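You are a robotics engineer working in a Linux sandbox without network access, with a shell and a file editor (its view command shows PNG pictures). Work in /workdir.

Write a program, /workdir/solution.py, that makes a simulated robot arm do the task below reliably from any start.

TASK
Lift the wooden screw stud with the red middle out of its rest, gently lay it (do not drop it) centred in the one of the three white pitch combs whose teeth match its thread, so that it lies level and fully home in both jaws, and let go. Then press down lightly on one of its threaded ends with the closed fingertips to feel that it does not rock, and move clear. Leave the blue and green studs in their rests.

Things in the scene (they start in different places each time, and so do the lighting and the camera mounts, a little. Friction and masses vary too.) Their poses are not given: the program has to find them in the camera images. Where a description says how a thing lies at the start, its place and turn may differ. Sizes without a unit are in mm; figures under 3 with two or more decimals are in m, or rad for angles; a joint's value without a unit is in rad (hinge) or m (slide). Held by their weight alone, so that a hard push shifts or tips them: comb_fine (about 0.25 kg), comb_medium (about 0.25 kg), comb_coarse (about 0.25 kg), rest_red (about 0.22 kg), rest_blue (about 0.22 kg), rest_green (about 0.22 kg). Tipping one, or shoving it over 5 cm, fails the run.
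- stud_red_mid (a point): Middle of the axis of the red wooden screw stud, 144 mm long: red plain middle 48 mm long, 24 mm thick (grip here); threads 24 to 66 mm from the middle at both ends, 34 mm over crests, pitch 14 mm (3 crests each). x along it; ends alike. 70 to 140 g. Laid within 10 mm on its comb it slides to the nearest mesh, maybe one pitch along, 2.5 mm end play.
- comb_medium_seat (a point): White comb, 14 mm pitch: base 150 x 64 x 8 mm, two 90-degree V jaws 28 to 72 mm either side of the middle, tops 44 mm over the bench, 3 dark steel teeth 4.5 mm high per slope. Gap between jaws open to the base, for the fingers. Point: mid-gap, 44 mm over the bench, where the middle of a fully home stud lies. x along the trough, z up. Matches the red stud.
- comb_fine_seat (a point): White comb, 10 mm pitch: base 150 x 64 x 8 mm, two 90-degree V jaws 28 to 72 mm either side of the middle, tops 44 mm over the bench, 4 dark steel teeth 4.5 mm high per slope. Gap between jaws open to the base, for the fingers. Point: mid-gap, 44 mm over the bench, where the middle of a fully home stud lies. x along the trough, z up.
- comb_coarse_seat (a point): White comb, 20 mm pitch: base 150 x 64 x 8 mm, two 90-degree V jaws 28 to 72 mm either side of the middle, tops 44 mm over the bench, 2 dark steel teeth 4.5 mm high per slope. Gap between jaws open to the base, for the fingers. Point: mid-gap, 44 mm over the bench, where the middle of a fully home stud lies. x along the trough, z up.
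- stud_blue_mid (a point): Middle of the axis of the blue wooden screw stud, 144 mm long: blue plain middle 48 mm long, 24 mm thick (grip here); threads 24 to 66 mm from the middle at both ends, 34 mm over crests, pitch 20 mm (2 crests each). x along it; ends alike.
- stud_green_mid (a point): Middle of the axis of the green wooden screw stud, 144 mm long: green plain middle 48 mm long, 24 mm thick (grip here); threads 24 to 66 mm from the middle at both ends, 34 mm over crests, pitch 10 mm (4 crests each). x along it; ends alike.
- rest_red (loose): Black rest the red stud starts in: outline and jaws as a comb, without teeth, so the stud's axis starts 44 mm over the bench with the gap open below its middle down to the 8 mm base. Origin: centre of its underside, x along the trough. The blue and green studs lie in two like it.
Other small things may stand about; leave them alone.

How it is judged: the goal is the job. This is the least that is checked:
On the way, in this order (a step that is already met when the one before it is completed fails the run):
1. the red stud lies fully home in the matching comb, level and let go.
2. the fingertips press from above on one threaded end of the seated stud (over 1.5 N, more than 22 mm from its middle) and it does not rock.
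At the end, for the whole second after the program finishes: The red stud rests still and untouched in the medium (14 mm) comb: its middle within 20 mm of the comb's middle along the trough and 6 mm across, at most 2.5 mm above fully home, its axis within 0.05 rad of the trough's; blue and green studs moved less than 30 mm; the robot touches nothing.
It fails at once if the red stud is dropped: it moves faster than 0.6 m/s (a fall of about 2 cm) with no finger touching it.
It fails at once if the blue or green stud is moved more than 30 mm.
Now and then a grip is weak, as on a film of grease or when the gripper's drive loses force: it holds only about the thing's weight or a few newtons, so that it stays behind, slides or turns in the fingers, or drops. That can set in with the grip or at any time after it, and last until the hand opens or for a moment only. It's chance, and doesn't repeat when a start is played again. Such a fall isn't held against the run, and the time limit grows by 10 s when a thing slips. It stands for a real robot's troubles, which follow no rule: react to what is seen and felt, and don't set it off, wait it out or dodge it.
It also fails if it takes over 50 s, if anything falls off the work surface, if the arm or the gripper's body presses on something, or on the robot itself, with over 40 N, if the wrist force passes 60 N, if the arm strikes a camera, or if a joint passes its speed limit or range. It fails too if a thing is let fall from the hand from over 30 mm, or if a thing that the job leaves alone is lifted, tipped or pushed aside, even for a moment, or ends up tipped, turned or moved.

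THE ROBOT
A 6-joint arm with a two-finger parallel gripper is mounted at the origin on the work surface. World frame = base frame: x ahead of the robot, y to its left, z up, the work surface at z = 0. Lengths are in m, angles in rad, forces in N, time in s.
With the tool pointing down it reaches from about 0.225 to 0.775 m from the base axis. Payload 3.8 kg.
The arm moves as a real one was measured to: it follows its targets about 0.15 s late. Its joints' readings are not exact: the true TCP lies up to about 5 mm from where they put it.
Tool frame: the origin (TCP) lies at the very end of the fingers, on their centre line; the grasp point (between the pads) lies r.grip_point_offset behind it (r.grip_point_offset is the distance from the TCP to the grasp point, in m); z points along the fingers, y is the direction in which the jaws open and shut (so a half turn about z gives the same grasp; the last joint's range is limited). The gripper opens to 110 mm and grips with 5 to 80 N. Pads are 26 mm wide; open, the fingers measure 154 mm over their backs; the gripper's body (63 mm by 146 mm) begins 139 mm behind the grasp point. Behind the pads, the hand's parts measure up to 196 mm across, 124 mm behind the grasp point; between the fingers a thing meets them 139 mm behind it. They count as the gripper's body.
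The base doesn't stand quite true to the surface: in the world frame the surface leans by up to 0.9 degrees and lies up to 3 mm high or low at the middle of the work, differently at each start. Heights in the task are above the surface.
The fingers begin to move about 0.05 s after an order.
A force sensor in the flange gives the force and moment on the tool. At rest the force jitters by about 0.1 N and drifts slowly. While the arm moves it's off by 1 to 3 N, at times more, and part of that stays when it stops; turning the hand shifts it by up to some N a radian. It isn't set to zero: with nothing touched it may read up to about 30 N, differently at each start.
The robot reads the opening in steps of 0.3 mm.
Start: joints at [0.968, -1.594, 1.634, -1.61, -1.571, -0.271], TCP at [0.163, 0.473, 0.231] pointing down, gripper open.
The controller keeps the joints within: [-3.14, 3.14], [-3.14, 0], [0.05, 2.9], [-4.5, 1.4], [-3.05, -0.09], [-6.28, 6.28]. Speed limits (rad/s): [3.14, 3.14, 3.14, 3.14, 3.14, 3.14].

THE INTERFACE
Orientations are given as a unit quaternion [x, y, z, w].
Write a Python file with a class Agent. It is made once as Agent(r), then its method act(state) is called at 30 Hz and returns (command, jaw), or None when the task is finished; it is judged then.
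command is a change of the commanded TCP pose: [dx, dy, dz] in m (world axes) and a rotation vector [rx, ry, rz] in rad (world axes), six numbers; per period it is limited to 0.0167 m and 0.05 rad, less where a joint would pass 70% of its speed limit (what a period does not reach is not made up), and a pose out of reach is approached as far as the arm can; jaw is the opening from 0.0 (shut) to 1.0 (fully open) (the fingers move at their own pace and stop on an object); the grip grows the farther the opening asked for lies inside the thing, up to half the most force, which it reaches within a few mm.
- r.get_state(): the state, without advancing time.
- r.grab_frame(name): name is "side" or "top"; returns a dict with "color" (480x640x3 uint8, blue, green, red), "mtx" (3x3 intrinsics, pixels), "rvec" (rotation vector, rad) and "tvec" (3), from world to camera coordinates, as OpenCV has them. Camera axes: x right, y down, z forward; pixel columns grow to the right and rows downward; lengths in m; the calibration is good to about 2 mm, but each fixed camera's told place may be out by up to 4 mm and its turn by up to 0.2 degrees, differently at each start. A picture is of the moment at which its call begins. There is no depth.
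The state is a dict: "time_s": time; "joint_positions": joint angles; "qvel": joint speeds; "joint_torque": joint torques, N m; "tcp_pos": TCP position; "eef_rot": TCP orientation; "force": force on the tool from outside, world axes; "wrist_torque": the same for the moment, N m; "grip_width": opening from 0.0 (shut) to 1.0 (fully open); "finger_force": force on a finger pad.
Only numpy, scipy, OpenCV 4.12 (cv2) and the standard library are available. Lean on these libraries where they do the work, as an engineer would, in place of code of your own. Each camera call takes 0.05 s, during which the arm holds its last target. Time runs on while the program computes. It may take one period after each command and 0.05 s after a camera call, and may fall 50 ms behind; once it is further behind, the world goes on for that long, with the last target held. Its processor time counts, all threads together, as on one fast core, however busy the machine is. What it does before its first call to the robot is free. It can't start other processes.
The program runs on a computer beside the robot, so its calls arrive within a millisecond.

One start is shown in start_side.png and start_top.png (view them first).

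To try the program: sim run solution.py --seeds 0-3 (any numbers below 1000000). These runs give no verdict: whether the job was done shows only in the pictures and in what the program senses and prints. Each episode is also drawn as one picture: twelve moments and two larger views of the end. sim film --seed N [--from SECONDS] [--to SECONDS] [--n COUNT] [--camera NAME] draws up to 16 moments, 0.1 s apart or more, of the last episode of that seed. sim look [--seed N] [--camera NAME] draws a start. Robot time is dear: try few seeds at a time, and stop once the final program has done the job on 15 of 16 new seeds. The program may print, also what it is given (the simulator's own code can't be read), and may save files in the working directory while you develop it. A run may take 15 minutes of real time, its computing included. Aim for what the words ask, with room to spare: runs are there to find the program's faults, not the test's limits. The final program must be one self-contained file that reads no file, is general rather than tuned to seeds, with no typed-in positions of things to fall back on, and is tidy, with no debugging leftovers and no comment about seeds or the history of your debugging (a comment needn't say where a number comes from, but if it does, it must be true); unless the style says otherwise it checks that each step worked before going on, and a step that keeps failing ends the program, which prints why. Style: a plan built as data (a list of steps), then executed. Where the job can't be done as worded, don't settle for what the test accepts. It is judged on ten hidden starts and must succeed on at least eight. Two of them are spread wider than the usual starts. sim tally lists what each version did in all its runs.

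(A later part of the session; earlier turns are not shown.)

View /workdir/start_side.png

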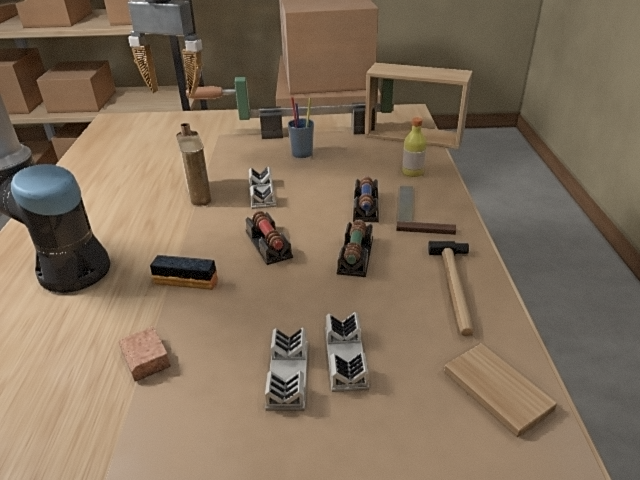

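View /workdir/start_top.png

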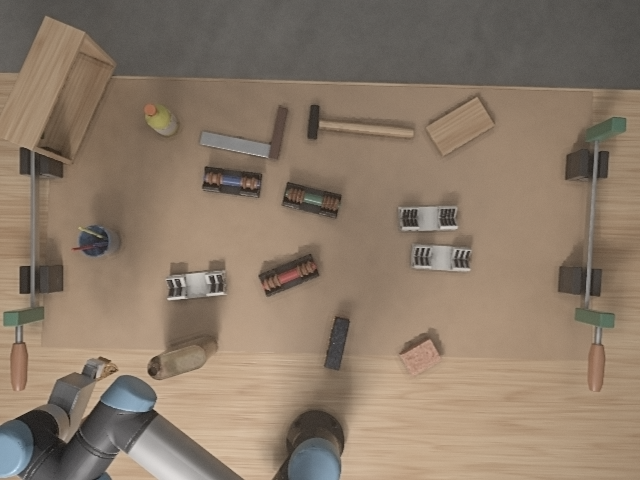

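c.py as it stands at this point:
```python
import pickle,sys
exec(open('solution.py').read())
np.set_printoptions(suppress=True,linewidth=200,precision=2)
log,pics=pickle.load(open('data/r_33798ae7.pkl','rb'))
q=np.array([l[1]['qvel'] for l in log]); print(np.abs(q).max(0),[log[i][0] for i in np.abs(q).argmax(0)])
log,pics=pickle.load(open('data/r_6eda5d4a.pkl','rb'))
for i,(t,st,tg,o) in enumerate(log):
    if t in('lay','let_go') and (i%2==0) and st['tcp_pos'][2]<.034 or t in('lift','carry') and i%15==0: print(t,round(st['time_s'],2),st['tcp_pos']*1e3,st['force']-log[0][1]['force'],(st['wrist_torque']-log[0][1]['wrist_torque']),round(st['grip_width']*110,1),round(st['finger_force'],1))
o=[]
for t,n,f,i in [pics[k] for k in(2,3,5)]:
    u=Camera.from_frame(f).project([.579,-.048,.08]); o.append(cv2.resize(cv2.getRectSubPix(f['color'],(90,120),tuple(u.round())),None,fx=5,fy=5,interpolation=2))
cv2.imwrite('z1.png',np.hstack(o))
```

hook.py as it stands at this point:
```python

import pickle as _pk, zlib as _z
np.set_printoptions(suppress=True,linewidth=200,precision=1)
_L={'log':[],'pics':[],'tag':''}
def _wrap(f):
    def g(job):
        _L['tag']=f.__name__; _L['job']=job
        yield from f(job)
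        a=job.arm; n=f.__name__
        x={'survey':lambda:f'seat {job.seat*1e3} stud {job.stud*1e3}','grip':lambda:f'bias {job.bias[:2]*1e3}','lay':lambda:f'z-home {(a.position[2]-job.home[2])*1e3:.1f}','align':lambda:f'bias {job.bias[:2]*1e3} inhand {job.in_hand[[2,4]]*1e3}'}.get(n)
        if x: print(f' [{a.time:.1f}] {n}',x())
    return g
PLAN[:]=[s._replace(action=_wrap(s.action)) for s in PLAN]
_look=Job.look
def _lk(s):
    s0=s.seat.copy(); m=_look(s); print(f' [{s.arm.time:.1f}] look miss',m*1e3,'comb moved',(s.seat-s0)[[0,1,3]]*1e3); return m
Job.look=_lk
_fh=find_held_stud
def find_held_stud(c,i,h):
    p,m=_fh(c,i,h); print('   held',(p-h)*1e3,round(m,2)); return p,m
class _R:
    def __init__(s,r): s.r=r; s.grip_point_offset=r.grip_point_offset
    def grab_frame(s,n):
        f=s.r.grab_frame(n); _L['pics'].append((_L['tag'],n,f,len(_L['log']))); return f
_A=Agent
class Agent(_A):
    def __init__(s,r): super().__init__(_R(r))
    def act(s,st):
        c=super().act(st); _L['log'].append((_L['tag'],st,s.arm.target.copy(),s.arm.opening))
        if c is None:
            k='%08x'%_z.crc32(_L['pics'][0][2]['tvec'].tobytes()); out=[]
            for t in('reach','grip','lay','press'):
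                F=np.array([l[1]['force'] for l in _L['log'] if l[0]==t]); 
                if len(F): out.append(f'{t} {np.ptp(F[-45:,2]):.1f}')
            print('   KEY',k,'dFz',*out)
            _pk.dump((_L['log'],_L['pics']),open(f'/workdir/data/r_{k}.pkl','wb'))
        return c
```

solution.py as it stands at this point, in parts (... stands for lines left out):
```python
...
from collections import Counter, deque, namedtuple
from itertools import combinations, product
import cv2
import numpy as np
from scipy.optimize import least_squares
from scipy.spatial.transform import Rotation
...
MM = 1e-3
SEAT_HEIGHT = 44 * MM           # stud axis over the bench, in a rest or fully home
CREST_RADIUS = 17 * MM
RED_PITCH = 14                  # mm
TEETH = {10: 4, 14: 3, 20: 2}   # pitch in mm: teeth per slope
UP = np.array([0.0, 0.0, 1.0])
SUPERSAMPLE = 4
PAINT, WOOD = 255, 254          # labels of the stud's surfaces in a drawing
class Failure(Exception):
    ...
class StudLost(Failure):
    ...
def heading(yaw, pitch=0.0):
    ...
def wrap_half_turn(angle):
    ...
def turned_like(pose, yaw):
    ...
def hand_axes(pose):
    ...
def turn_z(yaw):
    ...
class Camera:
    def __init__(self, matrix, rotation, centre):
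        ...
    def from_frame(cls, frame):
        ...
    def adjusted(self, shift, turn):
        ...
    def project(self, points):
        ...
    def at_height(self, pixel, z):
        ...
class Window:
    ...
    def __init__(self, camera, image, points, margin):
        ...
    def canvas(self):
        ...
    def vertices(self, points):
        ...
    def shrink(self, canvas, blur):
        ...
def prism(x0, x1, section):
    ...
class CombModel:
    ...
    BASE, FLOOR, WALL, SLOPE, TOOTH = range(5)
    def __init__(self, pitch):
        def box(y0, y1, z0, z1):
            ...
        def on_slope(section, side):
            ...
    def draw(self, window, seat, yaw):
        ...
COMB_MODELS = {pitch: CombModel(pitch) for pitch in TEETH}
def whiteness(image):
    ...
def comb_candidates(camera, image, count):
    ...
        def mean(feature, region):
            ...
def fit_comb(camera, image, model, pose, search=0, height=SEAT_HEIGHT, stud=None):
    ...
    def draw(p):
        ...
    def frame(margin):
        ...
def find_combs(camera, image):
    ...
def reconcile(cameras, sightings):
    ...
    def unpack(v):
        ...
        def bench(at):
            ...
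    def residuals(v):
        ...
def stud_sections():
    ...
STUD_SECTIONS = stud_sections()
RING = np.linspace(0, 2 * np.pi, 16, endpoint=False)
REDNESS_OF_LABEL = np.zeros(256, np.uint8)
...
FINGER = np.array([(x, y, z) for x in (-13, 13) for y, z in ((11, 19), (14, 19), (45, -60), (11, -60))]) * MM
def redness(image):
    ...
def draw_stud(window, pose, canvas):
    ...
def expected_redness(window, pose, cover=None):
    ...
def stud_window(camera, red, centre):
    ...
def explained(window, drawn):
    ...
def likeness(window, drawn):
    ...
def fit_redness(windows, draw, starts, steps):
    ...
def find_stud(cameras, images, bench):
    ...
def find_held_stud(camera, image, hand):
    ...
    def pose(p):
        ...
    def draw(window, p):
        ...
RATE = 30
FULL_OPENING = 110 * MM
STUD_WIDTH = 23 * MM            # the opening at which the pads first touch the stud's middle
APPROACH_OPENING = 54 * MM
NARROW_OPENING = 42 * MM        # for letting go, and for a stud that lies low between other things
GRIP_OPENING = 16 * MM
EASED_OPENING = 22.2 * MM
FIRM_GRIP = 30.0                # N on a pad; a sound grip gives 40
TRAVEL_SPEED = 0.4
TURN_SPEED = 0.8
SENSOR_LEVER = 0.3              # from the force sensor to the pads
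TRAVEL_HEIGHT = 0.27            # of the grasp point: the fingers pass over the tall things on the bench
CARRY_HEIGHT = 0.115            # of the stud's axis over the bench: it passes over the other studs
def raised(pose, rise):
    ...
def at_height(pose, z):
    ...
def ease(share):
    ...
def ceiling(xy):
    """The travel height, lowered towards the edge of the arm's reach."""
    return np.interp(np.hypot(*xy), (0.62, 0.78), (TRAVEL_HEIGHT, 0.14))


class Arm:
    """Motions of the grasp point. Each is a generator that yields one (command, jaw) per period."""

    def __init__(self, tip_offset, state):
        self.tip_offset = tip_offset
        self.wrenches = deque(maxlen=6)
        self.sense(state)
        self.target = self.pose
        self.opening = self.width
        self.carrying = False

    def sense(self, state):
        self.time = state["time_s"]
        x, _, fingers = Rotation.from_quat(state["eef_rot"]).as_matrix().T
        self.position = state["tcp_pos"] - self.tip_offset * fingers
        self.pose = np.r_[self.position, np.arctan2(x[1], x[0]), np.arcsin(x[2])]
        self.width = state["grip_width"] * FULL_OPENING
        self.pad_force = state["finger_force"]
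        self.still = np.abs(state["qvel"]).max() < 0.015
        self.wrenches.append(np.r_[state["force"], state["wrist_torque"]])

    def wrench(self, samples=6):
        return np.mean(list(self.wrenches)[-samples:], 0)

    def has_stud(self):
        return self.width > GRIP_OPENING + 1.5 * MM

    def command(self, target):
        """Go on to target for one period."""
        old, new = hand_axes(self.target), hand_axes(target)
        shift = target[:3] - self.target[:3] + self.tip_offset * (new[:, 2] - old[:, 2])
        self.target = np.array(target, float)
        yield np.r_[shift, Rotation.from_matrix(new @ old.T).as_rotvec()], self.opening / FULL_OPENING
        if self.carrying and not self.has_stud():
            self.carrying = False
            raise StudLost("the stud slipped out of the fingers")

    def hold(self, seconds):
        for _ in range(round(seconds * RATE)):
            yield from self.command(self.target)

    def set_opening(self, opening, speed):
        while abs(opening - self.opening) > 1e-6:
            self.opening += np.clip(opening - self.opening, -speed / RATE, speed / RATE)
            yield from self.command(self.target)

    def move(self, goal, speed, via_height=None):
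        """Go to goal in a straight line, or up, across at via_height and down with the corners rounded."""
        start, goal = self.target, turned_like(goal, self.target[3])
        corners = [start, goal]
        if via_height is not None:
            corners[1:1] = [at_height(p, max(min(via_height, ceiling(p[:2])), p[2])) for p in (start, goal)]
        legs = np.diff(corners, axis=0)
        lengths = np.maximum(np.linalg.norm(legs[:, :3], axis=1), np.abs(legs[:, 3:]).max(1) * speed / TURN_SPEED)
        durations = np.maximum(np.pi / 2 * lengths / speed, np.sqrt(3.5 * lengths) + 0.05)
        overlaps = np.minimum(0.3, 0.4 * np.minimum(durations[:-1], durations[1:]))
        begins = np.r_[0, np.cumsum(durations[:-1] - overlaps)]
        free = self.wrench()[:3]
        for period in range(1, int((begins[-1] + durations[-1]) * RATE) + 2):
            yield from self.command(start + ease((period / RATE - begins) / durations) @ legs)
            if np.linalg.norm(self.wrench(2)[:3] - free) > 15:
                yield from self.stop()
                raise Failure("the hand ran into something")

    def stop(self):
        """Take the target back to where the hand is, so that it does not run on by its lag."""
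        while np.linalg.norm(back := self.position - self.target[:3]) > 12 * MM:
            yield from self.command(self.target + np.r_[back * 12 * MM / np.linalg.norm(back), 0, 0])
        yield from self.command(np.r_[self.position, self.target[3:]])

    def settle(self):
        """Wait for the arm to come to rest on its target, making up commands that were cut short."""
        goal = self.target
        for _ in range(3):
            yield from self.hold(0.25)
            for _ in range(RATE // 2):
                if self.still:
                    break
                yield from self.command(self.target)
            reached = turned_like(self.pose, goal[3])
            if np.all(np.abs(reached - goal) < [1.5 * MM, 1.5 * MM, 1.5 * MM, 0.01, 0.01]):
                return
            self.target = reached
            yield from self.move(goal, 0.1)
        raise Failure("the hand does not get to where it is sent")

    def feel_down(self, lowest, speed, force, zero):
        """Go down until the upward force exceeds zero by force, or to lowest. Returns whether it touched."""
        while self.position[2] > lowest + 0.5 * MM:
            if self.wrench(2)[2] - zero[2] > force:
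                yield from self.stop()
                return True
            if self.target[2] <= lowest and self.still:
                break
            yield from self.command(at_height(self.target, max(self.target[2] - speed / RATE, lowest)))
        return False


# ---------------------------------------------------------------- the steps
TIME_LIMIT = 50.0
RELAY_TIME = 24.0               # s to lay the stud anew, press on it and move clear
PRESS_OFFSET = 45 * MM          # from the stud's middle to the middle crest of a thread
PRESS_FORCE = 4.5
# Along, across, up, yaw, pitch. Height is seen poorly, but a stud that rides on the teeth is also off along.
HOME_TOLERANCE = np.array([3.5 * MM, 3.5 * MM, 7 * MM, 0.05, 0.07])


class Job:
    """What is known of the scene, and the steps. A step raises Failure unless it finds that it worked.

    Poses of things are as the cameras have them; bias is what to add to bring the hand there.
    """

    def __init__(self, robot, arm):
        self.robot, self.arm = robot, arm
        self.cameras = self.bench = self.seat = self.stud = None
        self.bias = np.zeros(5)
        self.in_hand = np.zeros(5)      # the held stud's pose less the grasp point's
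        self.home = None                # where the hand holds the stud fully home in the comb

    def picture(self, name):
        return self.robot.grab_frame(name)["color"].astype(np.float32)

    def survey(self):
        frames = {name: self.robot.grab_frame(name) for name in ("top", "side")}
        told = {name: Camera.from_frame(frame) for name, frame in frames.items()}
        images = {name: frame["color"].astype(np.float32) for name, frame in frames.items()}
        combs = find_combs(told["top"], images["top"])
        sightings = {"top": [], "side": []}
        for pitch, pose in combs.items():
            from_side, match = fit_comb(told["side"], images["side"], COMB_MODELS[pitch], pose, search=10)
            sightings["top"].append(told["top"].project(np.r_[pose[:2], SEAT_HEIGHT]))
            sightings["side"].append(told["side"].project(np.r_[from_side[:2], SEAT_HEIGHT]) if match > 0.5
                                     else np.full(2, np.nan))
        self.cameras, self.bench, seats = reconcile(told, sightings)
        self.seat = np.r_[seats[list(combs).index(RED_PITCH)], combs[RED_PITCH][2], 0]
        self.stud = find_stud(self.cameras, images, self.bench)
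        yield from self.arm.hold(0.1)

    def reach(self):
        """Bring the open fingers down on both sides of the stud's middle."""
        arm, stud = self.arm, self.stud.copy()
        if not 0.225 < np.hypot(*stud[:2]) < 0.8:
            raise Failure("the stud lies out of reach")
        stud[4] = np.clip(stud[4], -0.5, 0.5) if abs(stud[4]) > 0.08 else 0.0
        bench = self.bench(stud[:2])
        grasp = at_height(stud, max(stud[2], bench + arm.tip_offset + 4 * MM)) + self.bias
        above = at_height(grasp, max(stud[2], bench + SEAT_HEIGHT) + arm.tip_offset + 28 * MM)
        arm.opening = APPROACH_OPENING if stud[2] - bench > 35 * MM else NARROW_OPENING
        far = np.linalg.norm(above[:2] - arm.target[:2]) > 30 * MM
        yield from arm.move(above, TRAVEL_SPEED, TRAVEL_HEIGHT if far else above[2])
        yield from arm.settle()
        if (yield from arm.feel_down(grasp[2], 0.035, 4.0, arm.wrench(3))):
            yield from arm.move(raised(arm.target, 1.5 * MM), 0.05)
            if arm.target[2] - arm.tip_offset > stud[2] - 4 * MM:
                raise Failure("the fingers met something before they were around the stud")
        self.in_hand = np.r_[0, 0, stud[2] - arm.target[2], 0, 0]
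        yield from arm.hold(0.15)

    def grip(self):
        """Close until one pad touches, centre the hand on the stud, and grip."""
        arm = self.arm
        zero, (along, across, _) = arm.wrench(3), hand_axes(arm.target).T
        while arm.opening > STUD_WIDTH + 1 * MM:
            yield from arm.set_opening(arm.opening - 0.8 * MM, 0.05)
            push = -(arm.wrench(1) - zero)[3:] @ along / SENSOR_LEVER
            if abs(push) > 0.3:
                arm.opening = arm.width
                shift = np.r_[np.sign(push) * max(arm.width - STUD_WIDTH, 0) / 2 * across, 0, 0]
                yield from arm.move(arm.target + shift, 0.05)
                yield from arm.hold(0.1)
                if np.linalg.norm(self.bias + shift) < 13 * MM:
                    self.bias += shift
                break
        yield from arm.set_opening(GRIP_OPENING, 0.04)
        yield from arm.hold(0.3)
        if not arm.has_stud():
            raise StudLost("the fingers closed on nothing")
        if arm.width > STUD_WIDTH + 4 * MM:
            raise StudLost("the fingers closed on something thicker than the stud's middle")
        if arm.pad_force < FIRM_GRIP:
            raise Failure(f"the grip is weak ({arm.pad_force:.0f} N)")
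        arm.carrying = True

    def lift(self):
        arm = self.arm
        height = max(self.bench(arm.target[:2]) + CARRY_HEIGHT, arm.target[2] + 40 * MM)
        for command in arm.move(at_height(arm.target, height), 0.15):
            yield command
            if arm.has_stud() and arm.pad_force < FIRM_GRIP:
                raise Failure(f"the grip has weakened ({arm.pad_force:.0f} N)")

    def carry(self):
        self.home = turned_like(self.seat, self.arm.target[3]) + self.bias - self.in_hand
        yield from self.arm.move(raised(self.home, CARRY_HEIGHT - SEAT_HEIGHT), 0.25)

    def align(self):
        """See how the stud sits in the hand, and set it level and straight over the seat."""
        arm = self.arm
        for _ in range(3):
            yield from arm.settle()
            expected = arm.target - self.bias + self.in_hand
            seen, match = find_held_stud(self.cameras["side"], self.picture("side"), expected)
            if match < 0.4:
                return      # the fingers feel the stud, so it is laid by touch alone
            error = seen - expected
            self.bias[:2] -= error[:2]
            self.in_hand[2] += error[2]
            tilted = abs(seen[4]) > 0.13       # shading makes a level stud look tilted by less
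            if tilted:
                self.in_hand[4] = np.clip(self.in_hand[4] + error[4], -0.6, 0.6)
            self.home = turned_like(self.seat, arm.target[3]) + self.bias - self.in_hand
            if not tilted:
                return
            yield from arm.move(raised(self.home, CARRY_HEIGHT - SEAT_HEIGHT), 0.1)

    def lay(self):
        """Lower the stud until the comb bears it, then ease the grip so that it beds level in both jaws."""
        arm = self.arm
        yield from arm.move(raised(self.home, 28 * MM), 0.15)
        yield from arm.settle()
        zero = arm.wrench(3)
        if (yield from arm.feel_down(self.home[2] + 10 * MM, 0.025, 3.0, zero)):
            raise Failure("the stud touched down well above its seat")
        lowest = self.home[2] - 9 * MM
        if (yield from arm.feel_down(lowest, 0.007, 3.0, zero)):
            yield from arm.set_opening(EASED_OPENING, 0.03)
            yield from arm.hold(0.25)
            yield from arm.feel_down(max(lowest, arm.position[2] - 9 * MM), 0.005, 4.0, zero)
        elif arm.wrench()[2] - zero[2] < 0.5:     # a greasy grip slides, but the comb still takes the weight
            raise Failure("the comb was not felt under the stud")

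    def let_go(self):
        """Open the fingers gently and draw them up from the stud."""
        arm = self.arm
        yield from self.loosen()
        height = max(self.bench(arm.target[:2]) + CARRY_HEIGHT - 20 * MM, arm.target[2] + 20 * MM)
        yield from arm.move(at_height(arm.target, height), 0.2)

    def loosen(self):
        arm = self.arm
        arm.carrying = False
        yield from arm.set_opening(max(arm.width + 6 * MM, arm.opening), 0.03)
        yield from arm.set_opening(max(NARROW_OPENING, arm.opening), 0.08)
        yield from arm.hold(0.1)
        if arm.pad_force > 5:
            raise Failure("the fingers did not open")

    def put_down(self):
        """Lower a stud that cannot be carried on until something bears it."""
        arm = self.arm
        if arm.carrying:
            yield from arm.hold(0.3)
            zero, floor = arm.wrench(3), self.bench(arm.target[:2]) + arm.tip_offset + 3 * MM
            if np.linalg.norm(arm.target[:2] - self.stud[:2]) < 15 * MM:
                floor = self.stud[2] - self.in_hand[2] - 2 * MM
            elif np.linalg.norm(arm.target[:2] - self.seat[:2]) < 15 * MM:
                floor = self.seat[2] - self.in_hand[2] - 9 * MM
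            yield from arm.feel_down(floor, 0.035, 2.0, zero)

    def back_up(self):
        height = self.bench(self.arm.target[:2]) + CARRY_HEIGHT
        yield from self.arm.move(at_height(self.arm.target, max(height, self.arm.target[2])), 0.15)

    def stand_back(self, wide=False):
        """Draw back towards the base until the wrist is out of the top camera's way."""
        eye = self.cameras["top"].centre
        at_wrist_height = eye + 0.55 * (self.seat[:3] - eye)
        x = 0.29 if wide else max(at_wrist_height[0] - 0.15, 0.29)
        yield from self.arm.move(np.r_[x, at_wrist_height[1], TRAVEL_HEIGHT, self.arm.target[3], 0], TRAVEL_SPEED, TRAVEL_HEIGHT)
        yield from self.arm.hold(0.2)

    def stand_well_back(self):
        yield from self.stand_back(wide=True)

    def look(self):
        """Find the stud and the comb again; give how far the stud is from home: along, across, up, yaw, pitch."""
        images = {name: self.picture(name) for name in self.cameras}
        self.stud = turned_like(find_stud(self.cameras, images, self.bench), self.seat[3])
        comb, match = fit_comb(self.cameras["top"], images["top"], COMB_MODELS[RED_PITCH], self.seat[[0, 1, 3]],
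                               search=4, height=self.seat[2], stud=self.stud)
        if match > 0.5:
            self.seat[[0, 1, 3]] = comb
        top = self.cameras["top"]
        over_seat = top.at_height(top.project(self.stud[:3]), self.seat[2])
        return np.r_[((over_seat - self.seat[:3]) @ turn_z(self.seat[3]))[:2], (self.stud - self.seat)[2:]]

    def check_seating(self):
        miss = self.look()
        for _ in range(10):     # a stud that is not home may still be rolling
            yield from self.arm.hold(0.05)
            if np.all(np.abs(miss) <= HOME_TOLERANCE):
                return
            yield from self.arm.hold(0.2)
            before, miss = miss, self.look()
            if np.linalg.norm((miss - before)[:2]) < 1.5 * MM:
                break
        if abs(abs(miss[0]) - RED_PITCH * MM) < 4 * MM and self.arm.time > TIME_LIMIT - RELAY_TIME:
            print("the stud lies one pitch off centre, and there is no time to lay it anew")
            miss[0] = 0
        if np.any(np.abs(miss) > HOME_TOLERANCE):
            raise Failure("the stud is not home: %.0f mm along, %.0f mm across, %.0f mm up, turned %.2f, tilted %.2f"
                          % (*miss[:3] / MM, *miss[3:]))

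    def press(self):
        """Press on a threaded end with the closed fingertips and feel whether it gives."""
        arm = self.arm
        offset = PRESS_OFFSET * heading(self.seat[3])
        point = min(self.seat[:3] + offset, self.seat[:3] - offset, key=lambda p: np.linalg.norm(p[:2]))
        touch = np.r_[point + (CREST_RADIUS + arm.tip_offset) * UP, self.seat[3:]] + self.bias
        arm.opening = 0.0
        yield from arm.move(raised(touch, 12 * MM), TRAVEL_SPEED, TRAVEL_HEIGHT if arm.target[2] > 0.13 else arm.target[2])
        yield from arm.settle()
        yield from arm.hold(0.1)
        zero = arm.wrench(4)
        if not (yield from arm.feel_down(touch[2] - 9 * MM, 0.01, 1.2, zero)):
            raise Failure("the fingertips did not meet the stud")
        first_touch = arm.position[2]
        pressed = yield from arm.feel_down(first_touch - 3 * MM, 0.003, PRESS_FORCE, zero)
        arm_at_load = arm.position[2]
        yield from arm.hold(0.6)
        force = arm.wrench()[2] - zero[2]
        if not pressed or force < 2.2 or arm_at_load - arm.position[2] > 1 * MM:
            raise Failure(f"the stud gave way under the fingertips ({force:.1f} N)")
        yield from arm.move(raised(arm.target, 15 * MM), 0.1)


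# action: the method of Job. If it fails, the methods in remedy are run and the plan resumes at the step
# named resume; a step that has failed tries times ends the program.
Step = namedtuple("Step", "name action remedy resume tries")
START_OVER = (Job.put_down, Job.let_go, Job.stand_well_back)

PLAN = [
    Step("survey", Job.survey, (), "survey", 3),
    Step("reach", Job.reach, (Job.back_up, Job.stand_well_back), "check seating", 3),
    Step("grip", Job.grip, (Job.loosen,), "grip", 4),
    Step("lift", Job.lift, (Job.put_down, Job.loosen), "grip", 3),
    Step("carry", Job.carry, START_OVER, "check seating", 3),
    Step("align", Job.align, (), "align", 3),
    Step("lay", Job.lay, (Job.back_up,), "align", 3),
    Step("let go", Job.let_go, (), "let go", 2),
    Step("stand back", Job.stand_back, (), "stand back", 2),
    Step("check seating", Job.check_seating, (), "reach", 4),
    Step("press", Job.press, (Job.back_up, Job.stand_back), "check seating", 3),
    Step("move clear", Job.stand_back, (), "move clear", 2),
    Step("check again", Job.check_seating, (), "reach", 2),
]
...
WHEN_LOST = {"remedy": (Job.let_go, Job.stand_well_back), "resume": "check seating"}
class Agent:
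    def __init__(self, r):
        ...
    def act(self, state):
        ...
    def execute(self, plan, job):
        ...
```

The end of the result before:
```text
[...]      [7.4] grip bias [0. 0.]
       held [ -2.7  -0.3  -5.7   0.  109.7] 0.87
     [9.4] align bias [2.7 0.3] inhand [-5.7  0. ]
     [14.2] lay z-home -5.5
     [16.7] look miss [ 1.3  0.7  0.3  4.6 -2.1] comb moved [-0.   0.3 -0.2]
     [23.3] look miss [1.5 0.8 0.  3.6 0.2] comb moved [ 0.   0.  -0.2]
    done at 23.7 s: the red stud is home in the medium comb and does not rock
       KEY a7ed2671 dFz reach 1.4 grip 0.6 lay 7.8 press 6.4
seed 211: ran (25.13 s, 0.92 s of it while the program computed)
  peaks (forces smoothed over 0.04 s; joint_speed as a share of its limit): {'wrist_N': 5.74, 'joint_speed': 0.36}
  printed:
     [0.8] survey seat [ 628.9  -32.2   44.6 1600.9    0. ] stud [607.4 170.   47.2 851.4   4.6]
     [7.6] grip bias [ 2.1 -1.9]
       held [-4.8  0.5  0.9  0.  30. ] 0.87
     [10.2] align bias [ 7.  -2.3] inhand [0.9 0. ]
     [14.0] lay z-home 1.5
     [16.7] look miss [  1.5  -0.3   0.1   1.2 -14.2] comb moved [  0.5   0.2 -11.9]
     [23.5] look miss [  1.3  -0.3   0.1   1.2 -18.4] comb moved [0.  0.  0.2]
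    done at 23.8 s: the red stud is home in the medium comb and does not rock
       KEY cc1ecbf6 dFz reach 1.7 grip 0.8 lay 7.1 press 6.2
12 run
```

```bash
cd /workdir; cat > c.py <<'E'
import pickle,sys
exec(open('solution.py').read())
np.set_printoptions(suppress=True,linewidth=200,precision=1)
rows=[]
for k in('6546d517','d7ce1e85','a7ed2671','6f69a672'):
  log,pics=pickle.load(open(f'data/r_{k}.pkl','rb')); print(k)
  for i,(t,st,tg,o) in enumerate(log):
    if k!='a7ed2671' and (t in('lay',) and (i%6==0) and st['tcp_pos'][2]<.05 or t in('lift','carry') and i%15==0 or t=='grip' and i%6==0 and st['grip_width']<.3 or k=='6f69a672' and t=='reach' and i%3==0 and st['time_s']>20 and st['tcp_pos'][2]<.05): print(t,round(st['time_s'],2),st['tcp_pos']*1e3,st['force']-log[0][1]['force'],10*(st['wrist_torque']-log[0][1]['wrist_torque']),round(st['grip_width']*110,1),round(st['finger_force'],1))
  o=[]
  P=[p for p in pics if p[0]=='align']; c=log[P[0][3]][1]['tcp_pos']
  for t,n,f,i in ([P[0],P[-1]]+[p for p in pics if p[0]=='check_seating'][:2]):
    u=Camera.from_frame(f).project([c[0],c[1],.08]); o.append(cv2.resize(cv2.getRectSubPix(f['color'],(100,110),tuple(u.round())),None,fx=4,fy=4,interpolation=2))
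  rows.append(np.hstack(o))
cv2.imwrite('z1.png',np.vstack(rows))
E
python3 c.py
```

View /workdir/z1.png

```text
6546d517
grip 6.8 [579.1 107.   27.8] [-0.2  0.5  0.4] [-0.1 -0.2  0.2] 31.1 0.0
grip 7.0 [579.2 107.   27.8] [1.  0.4 0.8] [-0.3 -4.1  0.1] 26.3 0.6
grip 7.2 [580.6 106.9  27.8] [0.2 0.4 0.6] [-0.3 -0.5  0.1] 27.2 0.0
grip 7.4 [581.1 106.9  27.8] [-1.6  0.1  0.7] [-0.   4.5  0.3] 23.6 0.7
grip 7.6 [581.1 106.9  27.7] [-1.1 -0.2  0.8] [-0.2  2.9  0.3] 20.9 40.0
grip 7.8 [581.1 106.9  27.7] [-0.6 -0.2  0.5] [0.  2.1 0.3] 22.1 7.4
grip 8.0 [581.1 106.9  27.7] [-0.9  0.   0.7] [-0.1  2.3  0.2] 20.3 34.3
grip 8.2 [581.1 106.9  27.8] [-0.  -0.   0.7] [-0.  -0.2  0.2] 24.8 0.0
grip 8.4 [581.2 106.9  27.8] [-0.1  0.1  0.6] [-0.2 -0.1  0.3] 32.9 0.0
grip 9.2 [581.2 106.9  27.8] [0.1 0.  0.5] [-0.2 -0.4  0.2] 28.7 0.0
grip 9.4 [581.2 106.9  27.8] [-0.4  0.4  0.6] [-0.1  1.8  0.3] 23.9 0.3
grip 9.6 [581.1 106.9  27.7] [-0.7  0.2  0.6] [-0.3  2.8  0.3] 20.0 40.0
grip 9.8 [581.1 106.9  27.7] [-0.9  0.3  0.6] [-0.1  2.9  0.3] 20.0 40.0
lift 10.3 [581.1 106.9  57.9] [-0.1  0.9 -0.8] [-0.2 -0.3  0.1] 20.0 40.0
carry 10.8 [581.  102.8  97.1] [ 0.3  1.2 -0.9] [ 1.3 -0.2  0.4] 20.0 40.0
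carry 11.3 [576.9  19.5  96.5] [-0.5  0.1 -0.5] [ 0.  -0.4  0.2] 20.0 40.0
carry 11.8 [571.  -89.   95.1] [-0.6 -0.1  0.3] [-1.7 -0.2  0.4] 20.0 40.0
lay 14.7 [ 569.  -108.5   49.3] [-0.3  1.  -0.2] [-5.1 -0.6  0.3] 20.0 40.0
lay 14.9 [ 569.  -108.5   48.2] [-0.7  1.2 -0.3] [-5.4 -0.7  0.4] 20.0 40.0
lay 15.1 [ 569.  -108.5   46.8] [-0.4  1.  -0.6] [-5.2 -0.4  0.3] 20.0 40.0
lay 15.3 [ 569.  -108.5   45.4] [-0.1  0.7 -0.4] [-5.3 -0.5  0.4] 20.0 40.0
lay 15.5 [ 569.  -108.5   44. ] [-0.3  0.7 -0.3] [-5.1 -0.5  0.4] 20.0 40.0
lay 15.7 [ 569.  -108.5   42.6] [-0.1  0.9 -0.5] [-5.3 -0.3  0.3] 20.0 40.0
lay 15.9 [ 569.  -108.5   41.2] [-0.2  0.8 -0.2] [-5.6 -0.5  0.4] 20.0 40.0
lay 16.1 [ 569.  -108.6   39.8] [-0.7  0.4  0.4] [-7.3  0.8  0.4] 20.0 40.0
lay 16.3 [ 569.  -108.7   38.5] [-0.5 -0.4  0.9] [-8.6  0.2  0.4] 20.0 40.0
lay 16.5 [ 569.1 -108.7   37.1] [ 0.1 -0.3  1.1] [-8.9 -0.5  0.5] 20.0 40.0
lay 16.7 [ 569.1 -108.7   35.7] [0.3 0.  1.1] [-9.  -0.5  0.5] 20.0 40.0
lay 16.9 [ 569.1 -108.7   34.3] [-0.2 -0.1  1. ] [-8.7 -0.2  0.5] 20.0 40.0
lay 17.1 [ 569.1 -108.7   33. ] [-0.8  0.4  2.9] [-6.9  1.9  0.2] 20.0 40.0
lay 17.3 [ 569.1 -108.7   32.7] [-0.9  0.7  3.1] [-6.1  2.5  0.4] 20.0 40.0
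lay 17.5 [ 569.1 -108.7   32.8] [-0.6  0.5  0.6] [-5.4  0.2  0.4] 22.4 6.8
lay 17.7 [ 569.1 -108.7   32.8] [-0.2  0.7  1. ] [-5.6  0.2  0.6] 22.4 6.1
lay 17.9 [ 569.1 -108.7   32.3] [-0.4  1.3  1.3] [-4.2  0.2  0.4] 22.4 6.1
lay 18.1 [ 569.1 -108.6   31.3] [-0.5  1.2  1.6] [-3.5  0.2  0.4] 22.4 6.1
d7ce1e85
grip 7.43 [574.2 -88.6  26. ] [0.2 0.2 0. ] [-0.2 -0.  -0.2] 30.5 0.0
grip 7.63 [574.2 -88.6  26. ] [-0.2 -0.3  0.1] [-0.3 -0.1 -0. ] 25.4 0.0
grip 7.83 [574.3 -88.6  26. ] [ 0.6 -0.4  0.1] [-1.1 -1.8  0.2] 20.9 40.0
grip 8.03 [574.3 -88.6  26. ] [ 0.9 -0.2  0.3] [-1.3 -1.8  0.2] 20.6 27.9
grip 8.23 [574.3 -88.6  26. ] [ 0.6 -0.4  0.3] [-1.2 -1.8  0.2] 20.0 40.0
grip 8.43 [574.3 -88.6  26. ] [ 0.6 -0.8  0.3] [-1.  -1.6  0.1] 23.0 2.6
grip 8.63 [574.2 -88.6  26. ] [ 0.3 -0.6  0.1] [-0.4 -0.1  0.2] 31.1 0.0
grip 9.43 [574.2 -88.6  26. ] [ 0.2 -0.5  0.1] [-0.5 -0.1  0.2] 28.7 0.0
grip 9.63 [574.2 -88.6  26. ] [ 0.9 -0.8  0.3] [-1.2 -1.8  0.1] 23.9 0.3
grip 9.83 [574.3 -88.6  26. ] [ 0.8 -0.6  0.2] [-1.4 -2.   0. ] 20.0 40.0
grip 10.03 [574.3 -88.6  26. ] [ 1.  -0.5  0.4] [-1.1 -2.   0.1] 20.0 40.0
lift 10.33 [573.9 -88.5  32.6] [-0.2  0.5 -2.3] [-0.3 -0.4 -0. ] 20.0 40.0
carry 10.83 [574.4 -88.6  91.4] [ 0.4 -0.1 -0.5] [-0.4 -0.1  0. ] 20.0 40.0
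carry 11.33 [ 594.3 -128.9   96.6] [-0.2  1.9 -1. ] [0.7 0.5 0. ] 20.0 40.0
carry 11.83 [ 641.9 -226.5   95.8] [ 0.  -0.4 -1.3] [-1.7 -0.8  0. ] 20.0 40.0
lay 13.68 [ 650.5 -242.5   45.1] [ 0.   0.  -0.8] [-0.3 -0.3  0.1] 21.5 15.7
lay 13.88 [ 650.5 -242.5   42.9] [-0.3 -0.1 -0.6] [-0.2 -0.   0.2] 21.5 15.7
lay 14.08 [ 650.5 -242.5   41.7] [-0.3  0.4 -0.6] [-0.2 -0.1 -0. ] 21.5 15.7
lay 14.28 [ 650.5 -242.5   40.3] [ 0.2  0.1 -1. ] [-0.3 -0.3  0.1] 21.5 15.7
lay 14.48 [ 650.5 -242.5   38.9] [ 0.  -0.1 -0.6] [-0.1 -0.1  0.1] 21.5 15.7
lay 14.68 [ 650.5 -242.5   37.5] [ 0.3  0.1 -1.1] [-0.1 -0.3  0.1] 21.5 15.7
lay 14.88 [ 650.5 -242.5   36.1] [-0.2  0.1 -0.8] [-0.1 -0.1  0.1] 21.5 15.7
lay 15.08 [ 650.5 -242.5   34.7] [ 0.   0.3 -1.3] [ 0.  -0.3  0.3] 21.5 15.7
lay 15.28 [ 650.5 -242.5   33.3] [ 0.1  0.1 -0.6] [-0.3 -0.2  0.2] 21.5 15.7
lay 15.48 [ 650.5 -242.5   31.9] [-0.1  0.2 -0.9] [ 0.  -0.1  0.1] 21.5 15.7
lay 15.68 [ 650.5 -242.5   30.5] [ 0.1 -0.3 -0.8] [-0.1 -0.1  0.1] 21.5 15.7
lay 15.88 [ 650.5 -242.5   29.1] [ 0.1 -0.5 -1.2] [-0.2 -0.2  0.3] 21.5 15.7
lay 16.08 [ 650.5 -242.5   27.7] [ 0.5 -0.4 -1.1] [-0.3 -0.4  0.3] 21.5 15.7
lay 16.28 [ 650.5 -242.5   26.3] [-0.1 -0.5 -0.3] [-0.2 -0.1  0.4] 21.5 15.7
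lay 16.48 [ 650.5 -242.6   25.1] [-1.5  0.1  1.9] [0.6 3.6 0.4] 21.5 15.7
a7ed2671
6f69a672
grip 6.76 [622.1 337.6  28.4] [ 0.1 -0.8 -0.1] [ 0.7 -2.7 -0.5] 26.9 0.0
grip 6.96 [622.1 337.6  28.3] [-0.4 -1.1  0.1] [-0.3 -0.9 -0.2] 20.9 39.9
grip 7.16 [622.1 337.6  28.3] [-0.7 -0.8  0. ] [-0.5 -0.9 -0.2] 20.9 39.9
lift 7.26 [622.1 337.6  28.3] [-0.6 -1.1 -0.1] [-0.3 -0.9 -0.1] 20.9 39.9
lift 7.76 [622.1 337.6  63.2] [-0.2  0.2 -1.9] [ 0.9 -2.8 -0.5] 20.9 39.9
carry 8.26 [621.5 335.6  97.3] [ 0.1 -0.1 -1.7] [ 1.4 -2.7 -0.3] 20.9 39.9
carry 8.76 [612.5 301.7  97.3] [ 0.7  1.3 -1.1] [ 1.2 -2.6 -0.1] 20.9 39.9
carry 9.26 [593.  228.2  97. ] [ 0.4  1.  -0.8] [ 1.  -2.8 -0.1] 20.9 39.9
carry 9.76 [565.5 125.1  96.6] [-0.  -0.9 -1.6] [ 0.6 -2.5  0.3] 20.9 39.9
carry 10.26 [533.9   6.8  96. ] [ 0.2  0.5 -0.7] [ 0.5 -2.5  0.5] 20.9 39.9
carry 10.76 [ 502.5 -110.2   95.4] [-0.2 -1.3 -1.7] [ 0.1 -2.2  0.7] 20.9 39.9
carry 11.26 [ 475.7 -209.7   94.9] [-0.3 -0.5 -0. ] [-0.5 -1.8  0.5] 20.9 39.9
carry 11.76 [ 457.2 -278.1   94.6] [ 0.8 -0.4 -0.3] [-0.6 -1.7  0.8] 20.9 39.9
lay 13.21 [ 448.5 -306.6   47.2] [ 0.1 -0.4 -1.1] [-0.4 -1.8  0.5] 20.9 39.9
lay 13.41 [ 448.6 -306.8   46.3] [ 0.2  0.2 -0.4] [-0.2 -1.8  0.7] 20.9 39.9
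lay 13.61 [ 448.6 -306.7   42.4] [-0.2 -0.1 -0.7] [-0.2 -1.8  0.6] 20.9 39.9
lay 13.81 [ 448.6 -306.7   37.4] [ 0.2 -0.1 -1. ] [-0.  -1.8  0.8] 20.9 39.9
lay 14.01 [ 448.5 -306.7   32.4] [-0.7  1.  -0.1] [1.6 0.2 0.7] 20.9 39.9
lay 14.21 [ 448.5 -306.6   29. ] [-0.2  1.   0.3] [ 3.3 -0.8  0.7] 20.9 39.9
lay 14.41 [ 448.6 -306.6   28.1] [-0.4  1.   0.6] [ 3.6 -1.   0.7] 20.9 39.9
lay 14.61 [ 448.6 -306.6   26.8] [-0.6  1.3  2.4] [5.5 0.1 0.5] 20.9 39.9
lay 14.81 [ 448.7 -306.6   26.6] [-0.5  0.6  2. ] [ 3.9 -0.6  0.4] 20.9 39.9
lay 15.01 [ 448.7 -306.6   26.6] [ 0.2 -0.1  1.1] [ 2.  -2.3  0.5] 22.4 6.7
lay 15.21 [ 448.7 -306.6   26.6] [0.2 0.  1.1] [ 1.9 -2.3  0.6] 22.4 6.2
reach 21.41 [ 447.3 -299.3   47.2] [-0.2 -0.2  0.8] [-0.3 -1.6  0.8] 54.1 0.0
reach 21.51 [ 447.3 -299.3   43.7] [0.7 0.1 0.5] [-0.2 -1.9  0.9] 54.1 0.0
reach 21.61 [ 447.3 -299.3   40.2] [ 0.6 -0.4  1. ] [-0.1 -1.8  0.6] 54.1 0.0
reach 21.71 [ 447.6 -299.4   36.9] [1.5 1.  5.3] [ 3.5 -6.8  0.3] 54.1 3.0
reach 21.81 [ 447.8 -299.4   35.5] [ 1.9 -0.2  5. ] [ 0.7 -6.2  0.7] 54.1 5.7
reach 21.91 [ 447.5 -299.3   36.9] [-0.5  0.5 -1.1] [ 0.  -1.1  0.7] 54.1 3.2
reach 22.01 [ 447.5 -299.3   38.7] [ 0.2  0.4 -0.1] [-0.1 -2.7  0.6] 54.1 0.4
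reach 22.11 [ 447.4 -299.2   43.8] [-0.1  0.6 -1.3] [ 0.1 -1.5  0.8] 54.1 0.0
reach 27.41 [ 447.2 -299.3   48.6] [ 0.3 -0.1  0.5] [-0.1 -1.8  0.7] 54.1 0.0
reach 27.51 [ 447.2 -299.3   45.1] [ 0.1 -0.2  0.2] [-0.1 -1.6  0.8] 54.1 0.0
reach 27.61 [ 447.2 -299.3   41.6] [-0.   0.1  0.7] [-0.1 -1.7  0.7] 54.1 0.0
reach 27.71 [ 447.2 -299.3   38.1] [ 0.1 -0.   3. ] [ 0.6 -2.4  0.7] 54.1 1.0
reach 27.81 [ 447.6 -299.6   35. ] [ 1.8 -0.1  8.3] [ 0.5 -7.   0.7] 54.1 5.8
reach 27.91 [ 447.5 -299.7   35.1] [ 0.2 -1.4  0.5] [-3.3 -2.8  0.7] 54.1 6.5
reach 28.01 [ 447.4 -299.5   36.5] [ 0.2 -0.6 -2. ] [-1.7 -2.4  0.7] 54.1 3.6
grip 29.41 [ 462.4 -296.6   37.5] [-1.7 -0.8  1.1] [-0.9  3.6  0.6] 30.2 1.1
grip 29.61 [ 462.4 -296.6   37.5] [-1.6 -0.4  1.1] [-0.6  3.2  0.8] 22.4 6.3
grip 29.81 [ 462.4 -296.6   37.5] [-1.4 -0.5  1.3] [-0.6  2.4  0.2] 20.9 40.0
lift 30.31 [ 462.3 -296.4   48.9] [ 0.4 -0.6 -2.5] [ 0.1 -1.7  0.6] 20.9 40.0
carry 30.81 [ 460.3 -298.8   96.3] [ 0.7 -0.  -1.6] [ 1.  -2.5  0.8] 20.9 40.0
lay 32.86 [ 450.3 -310.7   50. ] [ 0.2 -0.3 -1. ] [-0.4 -2.7  0.9] 20.9 40.0
lay 34.91 [ 450.1 -310.6   49.7] [2.4 0.6 5.5] [ 3.5 -7.8  0.7] 20.9 40.0
lay 37.16 [ 449.9 -310.5   48.8] [ 0.6  0.5 -0.4] [ 0.1 -2.5  0.7] 20.9 40.0
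```

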